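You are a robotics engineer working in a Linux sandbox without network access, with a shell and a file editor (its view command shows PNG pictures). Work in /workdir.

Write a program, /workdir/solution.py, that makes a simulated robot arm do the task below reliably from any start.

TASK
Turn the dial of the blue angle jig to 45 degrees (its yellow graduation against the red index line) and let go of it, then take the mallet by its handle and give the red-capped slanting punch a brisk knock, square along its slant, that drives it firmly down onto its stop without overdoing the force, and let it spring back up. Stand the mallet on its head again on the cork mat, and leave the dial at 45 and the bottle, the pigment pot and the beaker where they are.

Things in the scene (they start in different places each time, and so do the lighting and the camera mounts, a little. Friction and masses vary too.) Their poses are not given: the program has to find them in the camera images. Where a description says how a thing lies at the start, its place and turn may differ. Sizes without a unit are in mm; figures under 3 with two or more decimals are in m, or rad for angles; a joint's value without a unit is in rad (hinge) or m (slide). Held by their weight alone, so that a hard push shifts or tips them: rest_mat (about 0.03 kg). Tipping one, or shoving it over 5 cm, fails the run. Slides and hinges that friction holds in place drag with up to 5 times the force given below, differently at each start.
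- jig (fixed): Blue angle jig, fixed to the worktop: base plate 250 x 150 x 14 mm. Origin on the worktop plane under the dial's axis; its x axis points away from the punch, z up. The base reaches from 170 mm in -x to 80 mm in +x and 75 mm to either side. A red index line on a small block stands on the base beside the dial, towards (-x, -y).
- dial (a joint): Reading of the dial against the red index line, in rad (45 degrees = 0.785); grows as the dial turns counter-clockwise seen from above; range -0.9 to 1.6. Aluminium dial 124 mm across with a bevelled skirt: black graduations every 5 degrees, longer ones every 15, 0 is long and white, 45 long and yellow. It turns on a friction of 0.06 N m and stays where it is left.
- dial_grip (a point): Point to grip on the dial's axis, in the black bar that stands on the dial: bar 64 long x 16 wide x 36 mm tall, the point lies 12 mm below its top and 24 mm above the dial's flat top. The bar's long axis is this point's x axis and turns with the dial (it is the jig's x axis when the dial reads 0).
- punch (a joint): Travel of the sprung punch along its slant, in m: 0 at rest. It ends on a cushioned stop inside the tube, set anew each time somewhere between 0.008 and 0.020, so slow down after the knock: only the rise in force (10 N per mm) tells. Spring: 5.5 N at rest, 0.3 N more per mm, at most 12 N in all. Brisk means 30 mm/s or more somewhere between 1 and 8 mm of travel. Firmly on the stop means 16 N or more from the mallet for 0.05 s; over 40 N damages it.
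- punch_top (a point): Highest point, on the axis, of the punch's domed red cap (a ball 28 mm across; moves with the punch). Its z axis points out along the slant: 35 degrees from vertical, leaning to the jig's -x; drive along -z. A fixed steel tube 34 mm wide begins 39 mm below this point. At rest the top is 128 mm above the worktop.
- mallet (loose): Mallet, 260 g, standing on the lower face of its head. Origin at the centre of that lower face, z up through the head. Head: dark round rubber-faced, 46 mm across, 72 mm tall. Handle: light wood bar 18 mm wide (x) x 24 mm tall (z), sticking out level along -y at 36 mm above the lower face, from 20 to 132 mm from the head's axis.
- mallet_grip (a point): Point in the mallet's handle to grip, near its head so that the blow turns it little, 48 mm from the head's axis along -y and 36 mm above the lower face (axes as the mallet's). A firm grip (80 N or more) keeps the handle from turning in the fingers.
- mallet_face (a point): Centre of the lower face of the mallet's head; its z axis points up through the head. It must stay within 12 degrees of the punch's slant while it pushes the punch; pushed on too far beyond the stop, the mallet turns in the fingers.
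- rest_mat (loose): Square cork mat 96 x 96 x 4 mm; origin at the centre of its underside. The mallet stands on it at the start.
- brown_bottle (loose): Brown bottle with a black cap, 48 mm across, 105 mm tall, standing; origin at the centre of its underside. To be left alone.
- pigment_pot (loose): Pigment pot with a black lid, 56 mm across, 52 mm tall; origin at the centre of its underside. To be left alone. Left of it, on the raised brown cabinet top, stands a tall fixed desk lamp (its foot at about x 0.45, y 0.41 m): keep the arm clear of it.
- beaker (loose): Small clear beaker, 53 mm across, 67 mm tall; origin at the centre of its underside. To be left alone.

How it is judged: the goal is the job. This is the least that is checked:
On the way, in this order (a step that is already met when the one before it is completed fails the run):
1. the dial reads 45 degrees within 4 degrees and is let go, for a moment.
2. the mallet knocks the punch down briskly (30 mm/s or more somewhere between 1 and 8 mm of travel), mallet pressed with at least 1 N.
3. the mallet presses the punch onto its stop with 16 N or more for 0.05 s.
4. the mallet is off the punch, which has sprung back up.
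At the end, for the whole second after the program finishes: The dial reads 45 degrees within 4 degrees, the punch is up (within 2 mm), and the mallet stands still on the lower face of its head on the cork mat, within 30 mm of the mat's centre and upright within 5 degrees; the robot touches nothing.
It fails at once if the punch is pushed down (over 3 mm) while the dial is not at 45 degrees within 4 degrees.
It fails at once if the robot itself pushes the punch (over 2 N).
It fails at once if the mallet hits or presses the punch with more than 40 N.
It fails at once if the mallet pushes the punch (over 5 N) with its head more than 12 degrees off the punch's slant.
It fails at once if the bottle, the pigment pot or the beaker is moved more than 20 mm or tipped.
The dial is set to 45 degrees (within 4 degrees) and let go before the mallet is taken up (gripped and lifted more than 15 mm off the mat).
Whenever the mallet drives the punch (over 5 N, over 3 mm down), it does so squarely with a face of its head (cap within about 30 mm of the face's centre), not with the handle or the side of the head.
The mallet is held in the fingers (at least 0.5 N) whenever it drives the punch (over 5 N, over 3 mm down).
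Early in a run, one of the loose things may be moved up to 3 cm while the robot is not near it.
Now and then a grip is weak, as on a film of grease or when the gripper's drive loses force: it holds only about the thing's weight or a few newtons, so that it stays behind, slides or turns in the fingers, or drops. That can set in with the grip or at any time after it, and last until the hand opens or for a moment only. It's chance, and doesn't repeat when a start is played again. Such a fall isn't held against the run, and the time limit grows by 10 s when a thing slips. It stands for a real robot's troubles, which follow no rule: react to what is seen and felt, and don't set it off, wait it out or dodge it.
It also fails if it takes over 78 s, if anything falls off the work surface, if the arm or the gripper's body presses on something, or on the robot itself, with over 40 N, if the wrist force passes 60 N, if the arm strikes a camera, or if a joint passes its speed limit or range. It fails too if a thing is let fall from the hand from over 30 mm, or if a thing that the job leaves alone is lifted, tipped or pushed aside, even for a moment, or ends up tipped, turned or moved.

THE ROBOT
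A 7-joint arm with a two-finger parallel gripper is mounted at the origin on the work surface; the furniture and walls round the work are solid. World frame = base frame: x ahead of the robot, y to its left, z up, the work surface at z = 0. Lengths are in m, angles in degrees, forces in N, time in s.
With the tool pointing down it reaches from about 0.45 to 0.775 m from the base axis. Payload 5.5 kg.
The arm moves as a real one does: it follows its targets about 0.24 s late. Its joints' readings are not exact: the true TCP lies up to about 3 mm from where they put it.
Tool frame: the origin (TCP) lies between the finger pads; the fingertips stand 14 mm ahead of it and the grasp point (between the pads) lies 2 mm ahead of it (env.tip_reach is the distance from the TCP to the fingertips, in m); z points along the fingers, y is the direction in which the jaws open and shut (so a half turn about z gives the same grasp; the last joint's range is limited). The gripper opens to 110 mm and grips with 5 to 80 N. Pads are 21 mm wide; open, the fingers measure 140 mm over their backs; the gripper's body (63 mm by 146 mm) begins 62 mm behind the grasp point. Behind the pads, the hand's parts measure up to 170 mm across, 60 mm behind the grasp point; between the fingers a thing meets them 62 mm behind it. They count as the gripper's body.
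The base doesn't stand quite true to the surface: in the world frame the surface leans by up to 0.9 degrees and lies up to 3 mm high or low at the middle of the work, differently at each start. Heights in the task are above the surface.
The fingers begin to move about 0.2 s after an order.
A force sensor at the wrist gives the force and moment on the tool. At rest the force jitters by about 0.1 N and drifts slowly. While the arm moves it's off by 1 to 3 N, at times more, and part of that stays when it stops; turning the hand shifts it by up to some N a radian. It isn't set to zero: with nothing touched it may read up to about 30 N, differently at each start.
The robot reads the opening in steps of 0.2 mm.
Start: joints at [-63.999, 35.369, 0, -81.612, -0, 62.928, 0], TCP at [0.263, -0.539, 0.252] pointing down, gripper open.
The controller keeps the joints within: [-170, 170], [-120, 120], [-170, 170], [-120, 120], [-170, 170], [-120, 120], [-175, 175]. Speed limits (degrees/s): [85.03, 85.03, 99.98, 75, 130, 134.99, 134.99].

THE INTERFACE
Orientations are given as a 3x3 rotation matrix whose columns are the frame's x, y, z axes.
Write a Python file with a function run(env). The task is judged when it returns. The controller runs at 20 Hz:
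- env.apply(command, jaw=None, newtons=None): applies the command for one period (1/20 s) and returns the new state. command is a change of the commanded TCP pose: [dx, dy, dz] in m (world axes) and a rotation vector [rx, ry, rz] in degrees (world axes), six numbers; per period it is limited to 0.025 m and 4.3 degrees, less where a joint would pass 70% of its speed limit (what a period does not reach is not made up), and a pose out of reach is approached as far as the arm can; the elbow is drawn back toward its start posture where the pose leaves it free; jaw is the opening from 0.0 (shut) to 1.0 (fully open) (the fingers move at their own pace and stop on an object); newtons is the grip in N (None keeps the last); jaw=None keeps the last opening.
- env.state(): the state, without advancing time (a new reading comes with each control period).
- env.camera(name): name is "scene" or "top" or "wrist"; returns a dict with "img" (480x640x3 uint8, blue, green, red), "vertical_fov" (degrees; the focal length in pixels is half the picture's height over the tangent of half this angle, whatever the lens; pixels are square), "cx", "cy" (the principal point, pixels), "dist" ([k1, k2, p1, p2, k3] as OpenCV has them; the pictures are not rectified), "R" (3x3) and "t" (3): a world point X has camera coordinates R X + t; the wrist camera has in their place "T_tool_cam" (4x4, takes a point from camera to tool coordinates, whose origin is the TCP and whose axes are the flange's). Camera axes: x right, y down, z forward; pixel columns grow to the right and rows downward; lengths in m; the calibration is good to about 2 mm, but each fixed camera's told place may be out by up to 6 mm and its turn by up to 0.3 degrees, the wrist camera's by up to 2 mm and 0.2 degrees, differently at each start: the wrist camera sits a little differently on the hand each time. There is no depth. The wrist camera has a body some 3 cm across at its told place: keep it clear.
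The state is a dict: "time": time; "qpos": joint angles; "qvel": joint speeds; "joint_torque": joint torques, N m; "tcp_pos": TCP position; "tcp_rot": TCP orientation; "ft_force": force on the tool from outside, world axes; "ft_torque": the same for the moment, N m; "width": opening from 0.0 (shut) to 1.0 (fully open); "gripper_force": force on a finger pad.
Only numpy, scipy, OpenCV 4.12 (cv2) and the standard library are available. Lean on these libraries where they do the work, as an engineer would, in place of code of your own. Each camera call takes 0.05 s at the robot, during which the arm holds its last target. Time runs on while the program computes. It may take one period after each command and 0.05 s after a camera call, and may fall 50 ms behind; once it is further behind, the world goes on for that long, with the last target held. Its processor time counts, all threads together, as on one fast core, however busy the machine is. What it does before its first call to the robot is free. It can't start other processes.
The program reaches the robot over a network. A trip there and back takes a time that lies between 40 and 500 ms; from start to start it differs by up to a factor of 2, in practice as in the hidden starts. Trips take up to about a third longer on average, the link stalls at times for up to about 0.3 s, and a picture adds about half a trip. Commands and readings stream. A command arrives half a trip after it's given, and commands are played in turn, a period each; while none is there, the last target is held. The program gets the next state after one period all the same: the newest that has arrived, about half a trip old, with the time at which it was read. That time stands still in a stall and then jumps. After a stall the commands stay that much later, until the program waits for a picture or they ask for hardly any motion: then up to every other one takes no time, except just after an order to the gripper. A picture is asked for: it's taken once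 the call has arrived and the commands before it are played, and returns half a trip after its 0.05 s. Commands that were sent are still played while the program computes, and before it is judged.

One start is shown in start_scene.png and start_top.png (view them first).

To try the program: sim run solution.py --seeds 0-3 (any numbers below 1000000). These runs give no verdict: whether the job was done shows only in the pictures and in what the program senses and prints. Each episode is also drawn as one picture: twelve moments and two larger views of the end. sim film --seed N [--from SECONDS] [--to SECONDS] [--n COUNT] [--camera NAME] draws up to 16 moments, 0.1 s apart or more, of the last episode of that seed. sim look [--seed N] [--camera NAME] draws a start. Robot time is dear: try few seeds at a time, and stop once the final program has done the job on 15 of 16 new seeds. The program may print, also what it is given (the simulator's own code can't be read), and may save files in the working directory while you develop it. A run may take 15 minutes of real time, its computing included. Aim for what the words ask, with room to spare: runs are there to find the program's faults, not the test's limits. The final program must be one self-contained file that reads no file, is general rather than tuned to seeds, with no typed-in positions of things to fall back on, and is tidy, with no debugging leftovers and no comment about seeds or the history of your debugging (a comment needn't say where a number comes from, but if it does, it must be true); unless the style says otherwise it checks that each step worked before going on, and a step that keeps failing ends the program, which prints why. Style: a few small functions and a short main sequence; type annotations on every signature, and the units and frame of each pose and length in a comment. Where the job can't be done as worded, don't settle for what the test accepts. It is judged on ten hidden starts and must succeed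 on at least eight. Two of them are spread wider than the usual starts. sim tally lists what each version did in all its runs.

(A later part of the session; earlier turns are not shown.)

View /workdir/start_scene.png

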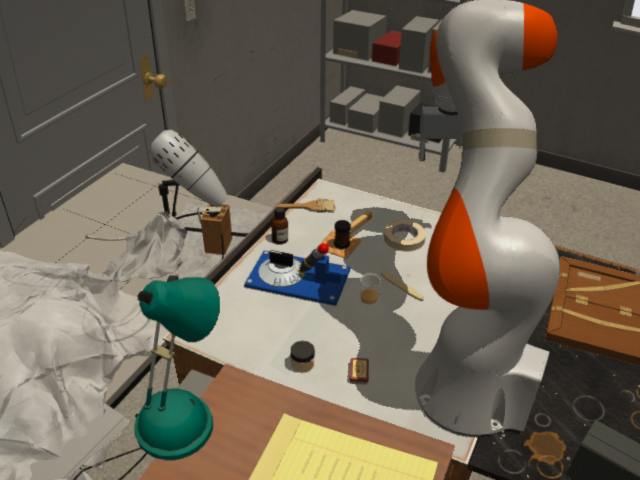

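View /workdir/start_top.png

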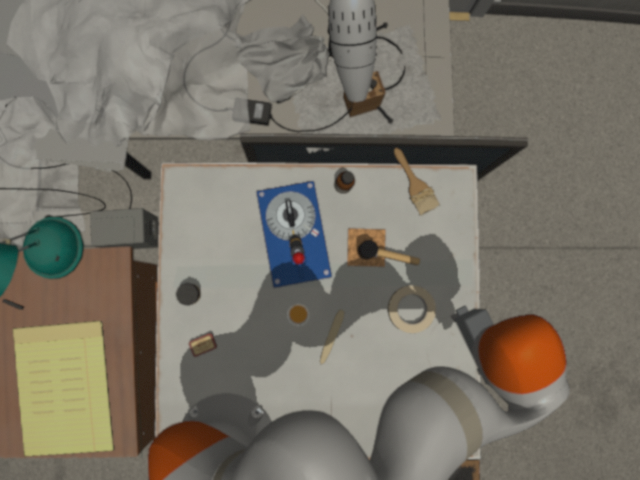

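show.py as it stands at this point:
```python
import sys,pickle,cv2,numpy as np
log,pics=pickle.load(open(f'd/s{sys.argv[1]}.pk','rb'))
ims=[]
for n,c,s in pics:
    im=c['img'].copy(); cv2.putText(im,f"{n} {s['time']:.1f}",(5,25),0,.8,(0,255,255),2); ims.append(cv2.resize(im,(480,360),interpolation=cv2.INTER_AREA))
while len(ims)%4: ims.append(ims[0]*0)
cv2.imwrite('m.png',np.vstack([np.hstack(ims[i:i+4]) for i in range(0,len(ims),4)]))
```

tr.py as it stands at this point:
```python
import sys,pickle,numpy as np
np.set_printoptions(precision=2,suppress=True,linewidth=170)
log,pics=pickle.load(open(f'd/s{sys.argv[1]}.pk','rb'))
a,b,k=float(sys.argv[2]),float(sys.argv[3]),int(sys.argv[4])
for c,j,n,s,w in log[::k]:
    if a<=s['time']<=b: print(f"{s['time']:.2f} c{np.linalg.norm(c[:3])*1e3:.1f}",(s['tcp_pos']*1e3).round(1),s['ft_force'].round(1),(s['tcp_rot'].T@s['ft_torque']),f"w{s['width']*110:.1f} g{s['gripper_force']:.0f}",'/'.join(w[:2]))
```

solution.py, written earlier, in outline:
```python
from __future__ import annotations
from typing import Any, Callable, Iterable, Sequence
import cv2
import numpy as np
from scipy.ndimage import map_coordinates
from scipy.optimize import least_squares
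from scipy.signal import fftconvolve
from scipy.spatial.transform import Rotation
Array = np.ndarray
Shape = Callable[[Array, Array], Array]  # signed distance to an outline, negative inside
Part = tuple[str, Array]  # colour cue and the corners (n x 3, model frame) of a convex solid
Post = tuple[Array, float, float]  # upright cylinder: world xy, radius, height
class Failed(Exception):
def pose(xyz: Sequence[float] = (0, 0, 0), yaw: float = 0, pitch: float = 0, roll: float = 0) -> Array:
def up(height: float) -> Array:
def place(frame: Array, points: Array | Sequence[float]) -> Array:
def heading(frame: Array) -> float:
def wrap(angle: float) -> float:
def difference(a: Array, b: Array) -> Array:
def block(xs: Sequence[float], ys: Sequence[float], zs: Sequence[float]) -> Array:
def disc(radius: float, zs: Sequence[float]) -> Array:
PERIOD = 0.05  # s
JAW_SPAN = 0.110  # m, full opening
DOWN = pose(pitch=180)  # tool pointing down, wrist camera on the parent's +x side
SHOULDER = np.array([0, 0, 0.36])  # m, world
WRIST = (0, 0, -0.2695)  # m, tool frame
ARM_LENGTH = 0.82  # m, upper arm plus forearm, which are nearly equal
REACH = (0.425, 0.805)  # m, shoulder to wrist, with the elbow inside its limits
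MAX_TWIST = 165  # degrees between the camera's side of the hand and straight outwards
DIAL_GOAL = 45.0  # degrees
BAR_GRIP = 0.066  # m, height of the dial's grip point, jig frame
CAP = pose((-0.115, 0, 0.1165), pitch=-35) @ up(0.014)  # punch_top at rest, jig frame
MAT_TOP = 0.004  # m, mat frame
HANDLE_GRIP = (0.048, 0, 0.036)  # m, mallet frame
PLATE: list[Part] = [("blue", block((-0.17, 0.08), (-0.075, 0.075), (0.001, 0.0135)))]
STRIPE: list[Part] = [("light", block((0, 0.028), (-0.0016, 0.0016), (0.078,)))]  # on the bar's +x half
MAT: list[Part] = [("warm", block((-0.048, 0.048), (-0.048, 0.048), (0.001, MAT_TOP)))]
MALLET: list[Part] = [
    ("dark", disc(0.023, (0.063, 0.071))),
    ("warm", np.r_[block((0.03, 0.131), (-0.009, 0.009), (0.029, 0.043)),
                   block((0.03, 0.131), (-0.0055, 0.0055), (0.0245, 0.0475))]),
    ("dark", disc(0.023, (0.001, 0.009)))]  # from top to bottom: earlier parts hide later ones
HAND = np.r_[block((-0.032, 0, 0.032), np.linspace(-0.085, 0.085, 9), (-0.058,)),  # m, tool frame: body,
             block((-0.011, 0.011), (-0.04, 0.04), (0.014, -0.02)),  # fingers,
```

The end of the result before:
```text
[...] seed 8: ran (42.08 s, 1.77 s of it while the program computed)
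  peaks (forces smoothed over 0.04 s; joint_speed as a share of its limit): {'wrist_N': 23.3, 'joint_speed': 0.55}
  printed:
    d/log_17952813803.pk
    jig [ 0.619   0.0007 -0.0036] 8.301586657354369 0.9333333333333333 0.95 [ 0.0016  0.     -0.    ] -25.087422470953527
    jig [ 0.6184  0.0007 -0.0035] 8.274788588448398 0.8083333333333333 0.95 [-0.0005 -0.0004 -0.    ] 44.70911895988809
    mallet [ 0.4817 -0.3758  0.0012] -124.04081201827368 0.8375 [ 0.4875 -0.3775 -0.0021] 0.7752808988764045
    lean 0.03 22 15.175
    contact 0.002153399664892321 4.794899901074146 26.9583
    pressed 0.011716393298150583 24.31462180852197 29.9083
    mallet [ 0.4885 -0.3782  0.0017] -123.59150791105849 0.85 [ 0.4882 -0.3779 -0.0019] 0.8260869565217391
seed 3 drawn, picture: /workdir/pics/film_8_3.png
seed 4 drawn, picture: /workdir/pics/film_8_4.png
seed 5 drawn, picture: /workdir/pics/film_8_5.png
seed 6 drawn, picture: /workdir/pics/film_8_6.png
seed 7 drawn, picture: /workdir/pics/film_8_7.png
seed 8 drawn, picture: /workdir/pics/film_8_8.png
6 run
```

```bash
cd /workdir; python3 show.py 5; python3 tr.py 5 17 28 3
```

View /workdir/m.png

View /workdir/pics/film_8_5.png

```text
17.00 c0.0 [ 499.1 -443.8   89. ] [  3.4 -10.3   1.2] [-0.43 -0.97 -0.46] w46.1 g0 settle/move
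17.15 c0.0 [ 499.2 -443.9   70.4] [  4.  -11.7  -0.8] [-0.44 -1.   -0.46] w46.1 g0 settle/move
17.31 c0.0 [ 499.1 -443.7   48.5] [  2.2 -12.1  -1.4] [-0.43 -1.03 -0.47] w46.1 g0 settle/move
17.46 c0.0 [ 499.  -443.6   38.7] [  2.1 -10.8  -2.4] [-0.44 -1.01 -0.47] w46.1 g0 settle/move
17.60 c0.0 [ 499.  -443.6   35.7] [  2.3 -11.1  -2.2] [-0.43 -1.01 -0.46] w46.1 g0 settle/move
17.75 c0.0 [ 499.  -443.6   34.7] [  2.6 -10.8  -2.6] [-0.43 -1.   -0.46] w46.1 g0 force/pick_up
17.91 c0.0 [ 499.  -443.6   34.4] [  2.4 -11.1  -2. ] [-0.44 -1.   -0.46] w46.1 g0 jaws/pick_up
18.06 c0.0 [ 499.  -443.6   34.3] [  2.4 -10.9  -2.1] [-0.45 -1.   -0.47] w46.1 g0 jaws/pick_up
18.19 c0.0 [ 499.  -443.6   34.3] [  2.3 -10.9  -2. ] [-0.44 -1.01 -0.47] w46.1 g0 jaws/pick_up
18.36 c0.0 [ 498.9 -443.6   34.3] [  2.3 -10.9  -2.3] [-0.44 -1.   -0.46] w34.5 g0 jaws/pick_up
18.51 c0.0 [ 499.  -443.6   34.3] [  2.5 -11.   -2. ] [-0.43 -0.95 -0.45] w17.5 g80 jaws/pick_up
18.66 c0.0 [ 498.9 -443.6   34.3] [  1.4 -11.   -2.1] [-0.19 -1.05 -0.5 ] w17.8 g14 jaws/pick_up
18.81 c0.0 [ 498.9 -443.6   34.2] [  1.7 -10.8  -2. ] [-0.22 -1.05 -0.49] w17.8 g7 jaws/pick_up
18.95 c0.0 [ 498.9 -443.6   34.3] [  1.5 -10.8  -2. ] [-0.23 -1.06 -0.49] w17.8 g7 force/pick_up
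19.47 c1.5 [ 498.9 -443.6   34.3] [  1.6 -10.9  -1.8] [-0.24 -1.07 -0.48] w17.8 g7 glide/move
19.62 c6.7 [ 498.9 -443.6   34.3] [  1.5 -10.8  -2. ] [-0.22 -1.06 -0.48] w17.8 g7 glide/move
19.77 c1.5 [ 498.9 -443.5   36. ] [  3.1 -10.4  -4.1] [-0.37 -1.06 -0.47] w17.8 g7 glide/move
19.93 c0.0 [ 499.  -443.5   46.1] [  2.6 -10.7  -3. ] [-0.31 -1.05 -0.48] w17.8 g7 settle/move
20.07 c0.0 [ 499.1 -443.7   57.4] [  1.1 -11.2  -1.4] [-0.35 -1.01 -0.46] w17.8 g7 settle/move
20.23 c0.0 [ 499.  -443.7   62.1] [  2.5 -10.9  -2.4] [-0.48 -1.04 -0.47] w17.5 g7 settle/move
20.37 c0.0 [ 499.  -443.6   63.6] [  2.6 -11.1  -2.5] [-0.48 -1.04 -0.46] w16.8 g7 force/pick_up
20.52 c0.0 [ 499.  -443.6   64.1] [  2.7 -10.8  -2.7] [-0.48 -1.03 -0.46] w16.1 g7 force/pick_up
20.94 c8.2 [ 499.  -443.6   64.3] [  2.4 -11.   -1.4] [-0.43 -0.99 -0.46] w0.5 g0 glide/main
21.09 c14.0 [ 499.  -443.6   64.8] [  2.6 -11.1  -2.3] [-0.45 -1.02 -0.46] w0.5 g0 glide/main
21.25 c12.8 [ 498.9 -443.5   74.7] [  3.6 -10.3  -1.9] [-0.43 -1.03 -0.46] w0.5 g0 glide/main
21.40 c5.1 [ 499.2 -443.8  101.5] [ 4.7 -9.7 -1.3] [-0.44 -1.02 -0.46] w0.5 g0 glide/main
21.55 c1.6 [ 499.5 -444.1  137.2] [  1.  -11.3  -0.6] [-0.44 -0.99 -0.46] w0.5 g0 glide/main
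21.69 c4.6 [ 499.5 -444.1  164.3] [  1.8 -11.4   0.6] [-0.44 -0.97 -0.46] w0.5 g0 glide/main
21.85 c7.5 [ 499.2 -442.5  178.5] [  3.3 -11.6  -1.2] [-0.44 -1.02 -0.46] w0.5 g0 glide/main
22.00 c10.0 [ 499.3 -435.4  183.3] [  1.7 -12.7  -1.3] [-0.43 -1.04 -0.45] w0.5 g0 glide/main
22.15 c12.1 [ 499.8 -420.7  185.8] [  3.1 -11.2  -1.2] [-0.39 -1.06 -0.46] w0.5 g0 glide/main
22.28 c13.7 [ 500.6 -400.9  188. ] [ 2.5 -9.9 -1.1] [-0.34 -1.05 -0.46] w0.5 g0 glide/main
22.45 c14.8 [ 501.9 -368.1  191.2] [  1.1 -11.3  -1.9] [-0.27 -1.01 -0.45] w0.5 g0 glide/main
22.59 c15.2 [ 503.2 -334.2  194.3] [  2.9 -13.3  -1.9] [-0.17 -0.94 -0.42] w0.5 g0 glide/main
22.75 c15.0 [ 504.8 -291.5  198.4] [  4.4 -11.3  -1.6] [-0.07 -0.85 -0.38] w0.5 g0 glide/main
22.90 c14.1 [ 506.2 -248.2  202.4] [ 0.3 -8.8 -1.7] [ 0.04 -0.72 -0.33] w0.5 g0 glide/main
23.04 c12.7 [ 507.6 -206.1  206.3] [  2.6 -10.4  -2.6] [ 0.13 -0.56 -0.26] w0.5 g0 glide/main
23.20 c10.8 [ 508.9 -160.1  210.6] [ 0.5 -8.6 -1.8] [ 0.23 -0.37 -0.16] w0.5 g0 glide/main
23.35 c8.3 [ 510.  -119.   214.4] [  1.2 -10.5  -1.5] [ 0.32 -0.19 -0.08] w0.5 g0 glide/main
23.50 c5.6 [510.8 -82.1 217.8] [ 1.1 -7.  -2.1] [ 0.38 -0.01 -0.  ] w0.5 g0 glide/main
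23.65 c2.6 [511.4 -51.1 220.6] [-1.2 -9.8 -4.6] [0.44 0.12 0.06] w0.5 g0 glide/main
23.78 c1.4 [511.6 -29.4 222.6] [-0.2 -9.2 -4.6] [0.46 0.24 0.11] w0.5 g0 glide/move
23.94 c7.3 [511.8 -12.  224.2] [  0.5 -10.8  -2. ] [0.48 0.33 0.15] w0.5 g0 glide/move
24.09 c4.1 [512.6  -4.3 224. ] [  1.  -10.9  -1.4] [0.52 0.39 0.17] w0.5 g0 glide/move
24.24 c0.0 [518.2  -2.2 216.4] [ 0.6 -9.7 -1.7] [0.54 0.38 0.18] w0.5 g0 settle/move
24.40 c0.0 [527.   -2.3 203.8] [  2.5 -10.4  -2.7] [0.53 0.35 0.17] w0.5 g0 settle/move
24.54 c0.0 [531.2  -2.5 197.5] [  1.7 -10.9  -3.1] [0.55 0.36 0.17] w0.5 g0 settle/move
24.70 c0.0 [532.8  -2.7 195.1] [  1.8 -10.9  -2.5] [0.56 0.35 0.17] w0.5 g0 settle/move
25.12 c0.0 [533.5  -2.7 194.2] [  1.9 -11.   -2.1] [0.57 0.35 0.16] w0.5 g0 force/knock
25.28 c0.5 [533.5  -2.7 194.2] [  1.9 -11.   -2.3] [0.55 0.36 0.16] w0.5 g0 knock/main
25.43 c0.5 [533.5  -2.8 194.2] [  1.9 -11.   -2.2] [0.55 0.37 0.17] w0.5 g0 knock/main
25.57 c0.5 [533.6  -2.7 194. ] [  1.8 -10.8  -2.1] [0.56 0.37 0.17] w0.5 g0 knock/main
25.73 c0.3 [534.3  -2.8 193.1] [  1.8 -10.7  -2. ] [0.56 0.36 0.17] w0.5 g0 knock/main
25.88 c0.5 [535.   -2.9 192. ] [  1.5 -10.9  -1.7] [0.55 0.36 0.16] w0.5 g0 knock/main
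26.03 c0.3 [535.8  -3.  190.9] [  1.6 -10.8  -1.8] [0.54 0.36 0.17] w0.5 g0 knock/main
26.18 c0.4 [536.5  -3.  189.8] [  1.5 -10.8  -1.7] [0.55 0.35 0.16] w0.5 g0 knock/main
26.33 c0.4 [537.3  -3.1 188.7] [  1.8 -10.8  -2.1] [0.55 0.36 0.17] w0.5 g0 knock/main
26.48 c0.5 [538.   -3.2 187.6] [  1.9 -10.7  -2.5] [0.55 0.35 0.17] w0.5 g0 knock/main
26.62 c0.3 [538.7  -3.3 186.6] [  1.8 -10.7  -2.5] [0.56 0.37 0.17] w0.5 g0 knock/main
26.77 c0.4 [539.5  -3.4 185.5] [  1.5 -10.8  -2.1] [0.55 0.37 0.17] w0.5 g0 knock/main
26.93 c0.5 [540.2  -3.4 184.4] [  1.7 -10.5  -1.9] [0.54 0.37 0.17] w0.5 g0 knock/main
27.08 c0.5 [541.   -3.6 183.3] [  2.  -11.2  -2.1] [0.55 0.36 0.16] w0.5 g0 knock/main
27.23 c0.5 [541.8  -3.7 182.2] [  1.6 -10.9  -2. ] [0.56 0.37 0.18] w0.5 g0 knock/main
27.38 c0.4 [542.5  -3.7 181.2] [  1.5 -10.7  -2.4] [0.56 0.37 0.17] w0.5 g0 knock/main
27.52 c0.5 [543.3  -3.8 180.1] [  1.5 -10.7  -2. ] [0.56 0.37 0.17] w0.5 g0 knock/main
27.68 c0.4 [544.1  -3.9 178.9] [  1.9 -11.2  -1.7] [0.56 0.37 0.18] w0.5 g0 knock/main
27.83 c0.5 [544.9  -4.  177.8] [  1.6 -10.9  -2.3] [0.56 0.37 0.18] w0.5 g0 knock/main
27.98 c0.5 [545.7  -4.1 176.7] [  1.9 -10.7  -1.9] [0.55 0.36 0.17] w0.5 g0 knock/main
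```

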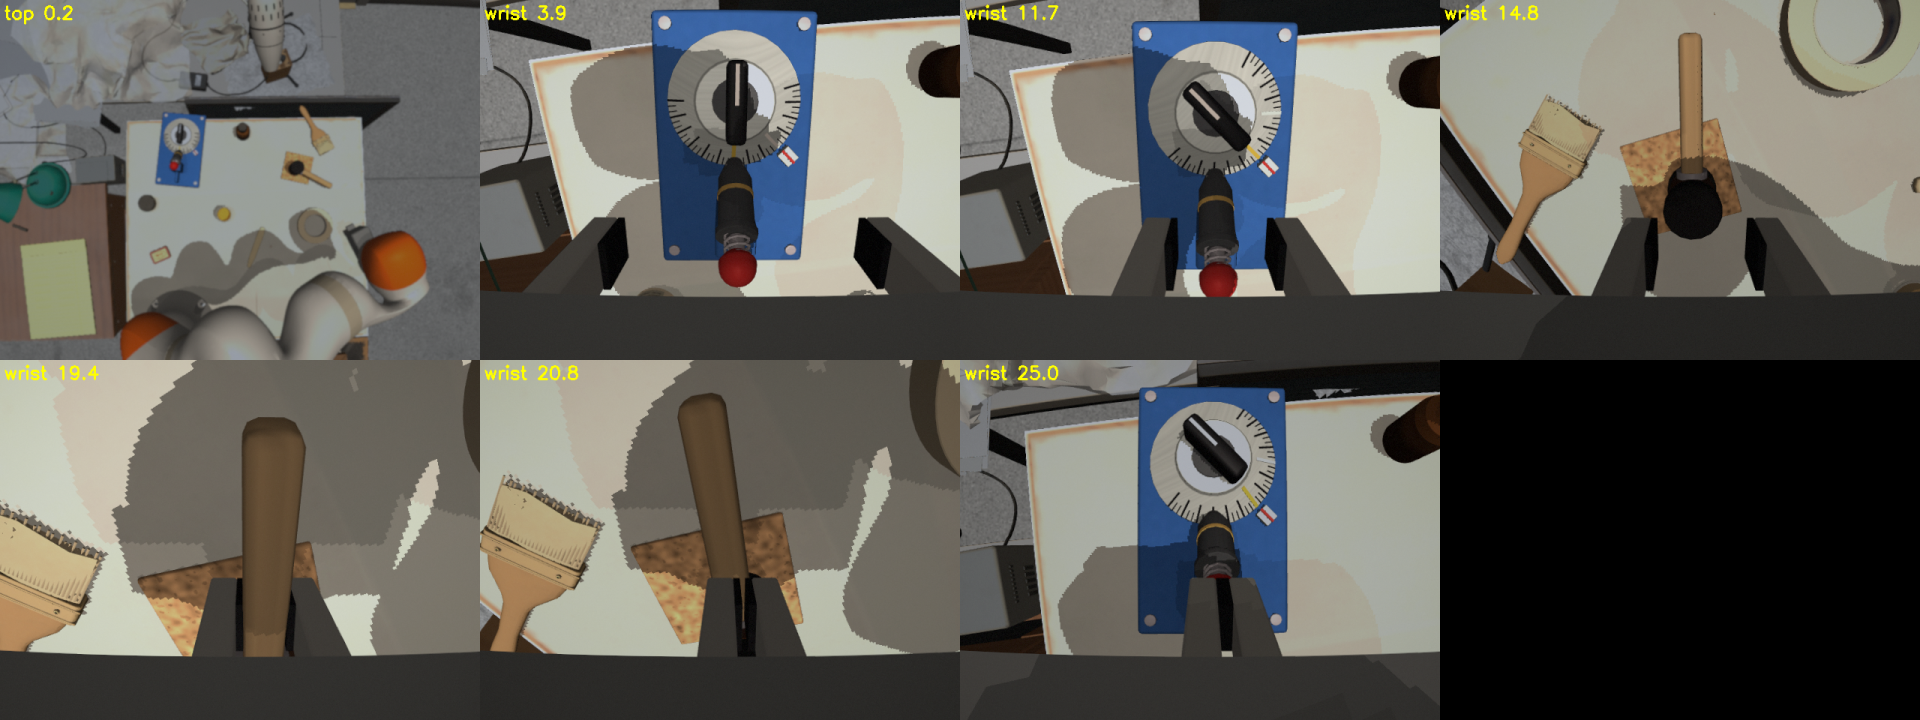

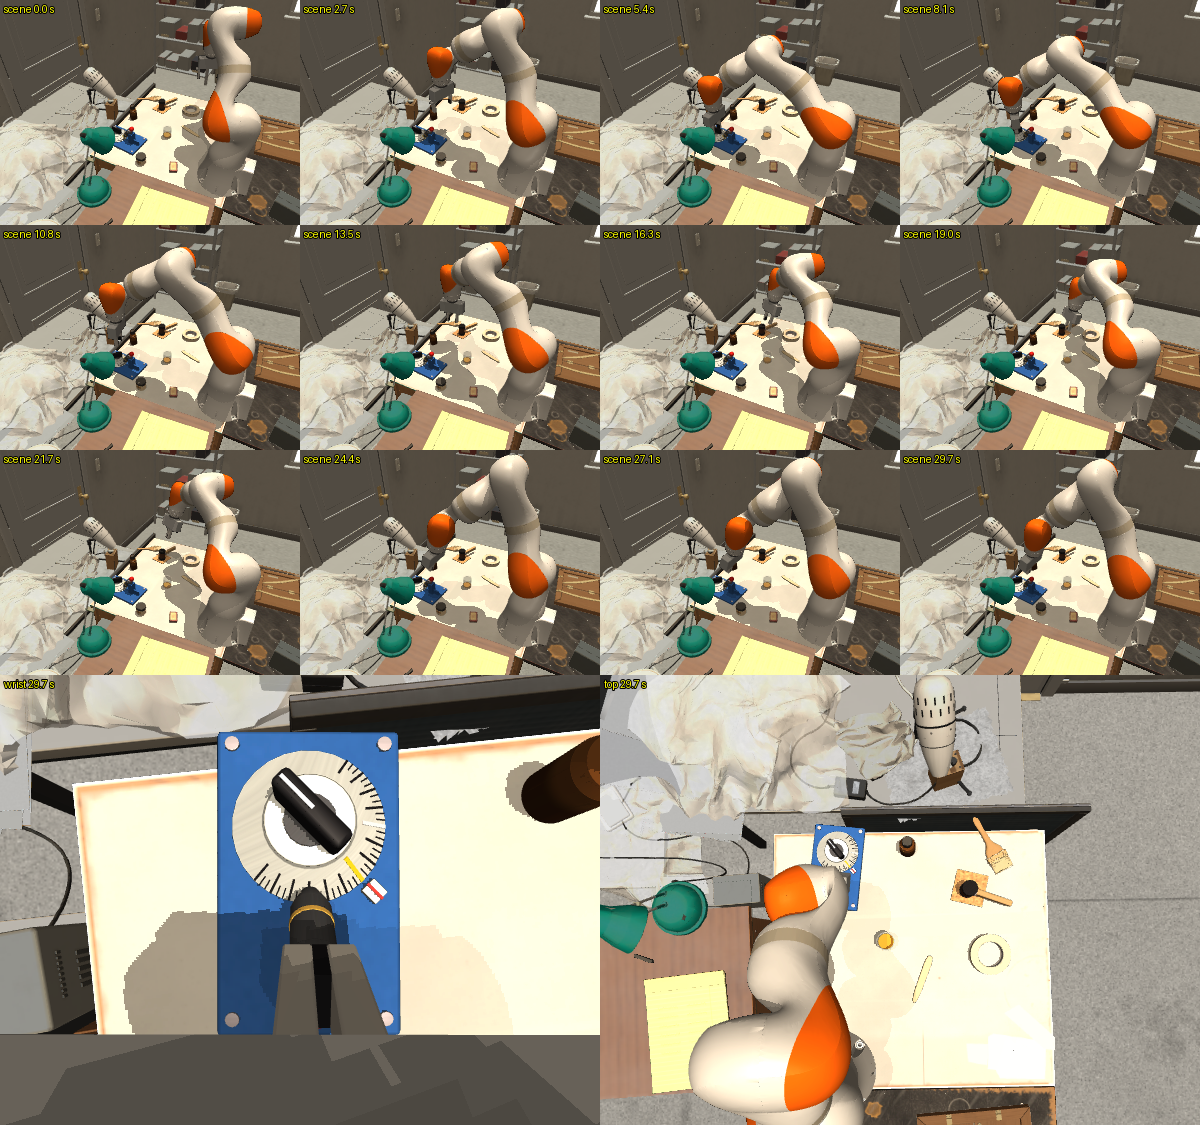

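```bash
cd /workdir; cat > t2.py <<'E'
from solution import *
import pickle,glob,time
np.set_printoptions(precision=1,suppress=True,linewidth=150)
T=lambda s:np.r_[np.c_[s['tcp_rot'],s['tcp_pos']],[[0,0,0,1]]]
for sd,lean in {2:24,3:30,4:16,5:18,6:20,7:20,8:22}.items():
    log,pics=pickle.load(open(f'd/s{sd}.pk','rb'))
    g=handle_grip(lean)
    for n,c,s in pics[4:9]:
        v=View(c,np.eye(4));t=time.time()
        m,seen=fit(v,MALLET[1:2],np.linalg.inv(g),(0,1,2,4),(24,12,6,3))
        d=g@m; print(sd,round(s['time'],1),(place(d,HANDLE_GRIP)-HANDLE_GRIP)*1e3,Rotation.from_matrix(d[:3,:3]).as_rotvec(degrees=True),round(seen,2),round(time.time()-t,2))
    z=log[0][3]['ft_force']; F=np.array([s['ft_force']-z for c,j,n,s,w in log if 'turn_dial' in w]); print(' dial peak',np.linalg.norm(F,axis=1).max(), abs(F).max(0))
    K=[(s['time'],s['tcp_pos'],s['ft_force']) for c,j,n,s,w in log if 'knock' in w and ('force' in w or w[0]=='knock')]
    i=[k for k,(c,j,n,s,w) in enumerate(log) if w[0]=='knock' and np.linalg.norm(c[:3])>.004]
    if i:
        L=[l[3] for l in log[i[0]:i[0]+18]]; d=np.array([np.linalg.norm(s['tcp_pos']-L[0]['tcp_pos']) for s in L])*1e3-10; t=np.array([s['time'] for s in L])
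        print(' travel',d[5:],'\n speed',(np.diff(d)/np.maximum(np.diff(t),1e-3))[4:],'\n f',np.array([np.linalg.norm(s['ft_force']-L[0]['ft_force']) for s in L])[5:])
E
python3 t2.py; cat > t3.py <<'E'
from solution import *
import pickle,glob
shot=pickle.load(open(glob.glob('d/probe*')[0],'rb'))['top']; out=[]
for f in sorted(glob.glob('tops/*')):
    shot['img']=cv2.imread(f); v=View(shot,None); im=shot['img'].copy()
    jig,mat=spot_jig(v),spot_mat(v,WORK_CENTRE,WORK_SPAN);m=spot_mallet(v,mat[:2,3])
    for xy,r,h in spot_obstacles(v,jig,mat): cv2.circle(im,v.project(np.array([[*xy,h/2]]))[0].astype(int),int(r*450),(0,0,255) if h>.1 else (0,255,0))
    cv2.polylines(im,[v.project(place(m,[(0,0,.04),(.13,0,.04)])).astype(np.int32)],False,(255,0,0),2)
    out.append(im[130:370,140:500])
cv2.imwrite('m.png',cv2.resize(np.vstack([np.hstack(out[i:i+6]) for i in range(0,60,6)]),None,fx=.75,fy=.75,interpolation=cv2.INTER_AREA))
E
python3 t3.py
```

View /workdir/m.png

```text
2 22.9 [-1.7  0.5  2.9] [0.  0.6 0. ] 0.74 0.06
2 24.2 [-1.8  0.5  2.9] [0.  0.6 0. ] 0.67 0.07
2 28.6 [-1.4  0.6  3.1] [ 0.  -0.2  0. ] 0.83 0.06
2 39.4 [-1.4  0.6  3.2] [ 0.  -0.3  0. ] 0.84 0.06
2 43.8 [-1.8  0.5  2.8] [0.  0.6 0. ] 0.7 0.06
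 dial peak 11.718548080343108 [ 4.7  5.5 10.1]
 travel [-9.9 -9.9 -9.7 -8.2 -5.5 -1.8  0.9  3.   3.5  3.5  6.2  6.7  7.1] 
 speed [ 0.2 -0.1  3.4 29.9 53.7 63.7 53.9 41.7 34.1  0.  21.1 10.6  7.2] 
 f [0.2 0.2 1.4 1.5 1.2 1.  5.4 5.8 6.1 6.1 7.  7.  7.5]
3 18.1 [-1.2  0.8  2.7] [0.  1.1 0. ] 0.8 0.06
3 19.4 [-1.3  0.8  2.7] [0.  1.1 0. ] 0.7 0.06
3 23.4 [-1.   0.9  2.9] [0.  0.7 0. ] 0.83 0.06
3 30.6 [-0.9  0.9  3. ] [0.  0.6 0. ] 0.85 0.05
3 34.6 [-1.3  0.8  2.7] [0.  1.1 0. ] 0.72 0.06
 dial peak 23.040303610948094 [11.7 17.3 11.1]
 travel [-7.7 -5.2 -0.8  1.9  3.7  5.5  6.6  7.2  7.8  8.2  8.4  8.5  8.6] 
 speed [37.6 58.7 66.6 54.2 43.2 31.3 21.5 14.9 10.5  6.7  4.8  2.9  2.1] 
 f [1.1 0.5 0.9 6.3 6.8 7.  7.7 7.6 7.8 8.1 8.2 8.1 8.4]
4 17.4 [-1.2  0.9 -3.2] [ 0.  -4.5  0. ] 0.65 0.06
4 18.7 [-1.3  0.9 -3.4] [ 0. -4.  0.] 0.56 0.06
4 21.8 [ 1.1  0.9 -1.8] [ 0.  -4.1  0. ] 0.67 0.07
4 28.6 [ 1.4  0.9 -1.4] [ 0.  -4.2  0. ] 0.65 0.07
4 31.7 [-1.2  0.9 -3.2] [ 0.  -4.4  0. ] 0.61 0.06
 dial peak 9.887921709318825 [3.  7.  7.5]
 travel [-5.8 -3.   0.2  2.7  4.9  5.9  7.   7.6  8.   8.2  8.5  8.6  8.6] 
 speed [50.8 67.1 63.5 49.8 37.3 25.9 18.2 11.8  8.3  5.4  3.7  2.5  1.4] 
 f [1.3 1.1 5.6 4.7 6.1 6.9 7.  7.6 7.5 7.5 7.8 7.8 7.8]
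5 19.4 [-1.3  0.1 -3.6] [ 0.  -4.3  0. ] 0.64 0.06
5 20.8 [13.1 -8.1 -2.3] [ 0.  26.9  0. ] 0.16 0.07
5 25.0 [ 2.   3.5 -7.9] [0.  2.3 0. ] 0.21 0.07
 dial peak 22.219485376996914 [10.9 17.  10.1]
6 18.8 [0.  0.2 2.6] [0.  1.1 0. ] 0.79 0.06
6 20.1 [0.  0.2 2.7] [0. 1. 0.] 0.72 0.06
6 25.4 [0.2 0.2 2.8] [0.  0.5 0. ] 0.84 0.09
6 33.2 [0.3 0.3 2.9] [0.  0.1 0. ] 0.81 0.09
6 38.2 [0.  0.2 2.7] [0. 1. 0.] 0.74 0.07
 dial peak 8.536783801936277 [3.9 5.3 7.1]
 travel [-8.8 -6.8 -3.   0.2  2.7  4.6  5.9  6.7  7.4  7.8  8.2  8.4  8.5] 
 speed [23.  46.1 65.8 63.4 49.7 38.5 26.8 19.2 13.7  9.7  6.2  3.7  2.6] 
 f [1.3 1.3 0.6 5.2 4.4 5.8 6.3 6.6 7.4 7.6 7.7 8.1 7.9]
7 19.9 [-0.8  1.6  0.8] [0. 0. 0.] 0.77 0.07
7 21.4 [-1.1  1.4  0.4] [0.  1.2 0. ] 0.63 0.08
7 25.7 [3.6 1.7 3. ] [0.  1.8 0. ] 0.73 0.09
7 33.4 [0.4 1.7 2.3] [ 0. -4.  0.] 0.73 0.07
7 37.8 [-0.9  1.6  0.6] [0. 0. 0.] 0.69 0.06
 dial peak 28.19877707981849 [16.7 19.2 18.4]
 travel [-9.3 -7.7 -4.2 -1.3  1.5  4.   5.5  6.6  7.2  7.7  8.1  8.4  8.5] 
 speed [12.9 38.  61.  67.4 56.3 43.5 30.1 21.5 14.4 10.6  7.   4.6  2.8] 
 f [1.6 1.8 0.1 0.9 5.3 6.6 6.7 7.4 7.8 7.6 7.6 7.9 7.8]
8 19.1 [-0.8  1.7  2.2] [ 0.  -0.7  0. ] 0.78 0.06
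8 20.4 [-0.9  1.7  2.1] [ 0.  -0.5  0. ] 0.68 0.06
8 24.8 [-0.5  1.8  2.5] [ 0.  -1.6  0. ] 0.8 0.07
8 31.0 [-0.6  1.8  2.5] [ 0.  -1.4  0. ] 0.82 0.06
8 35.5 [-0.9  1.7  2.2] [ 0.  -0.5  0. ] 0.72 0.06
 dial peak 10.516374687658711 [ 2.9  4.5 10.3]
 travel [-7.2 -4.1 -0.8  1.9  4.   5.6  6.6  7.3  7.8  8.2  8.4  8.5  8.6] 
 speed [39.8 62.9 66.7 53.9 42.4 30.3 21.3 14.4  9.9  6.9  4.2  3.1  1.4] 
 f [1.2 1.  1.2 4.5 5.7 5.7 6.6 7.1 7.3 7.5 7.6 7.8 8. ]
```

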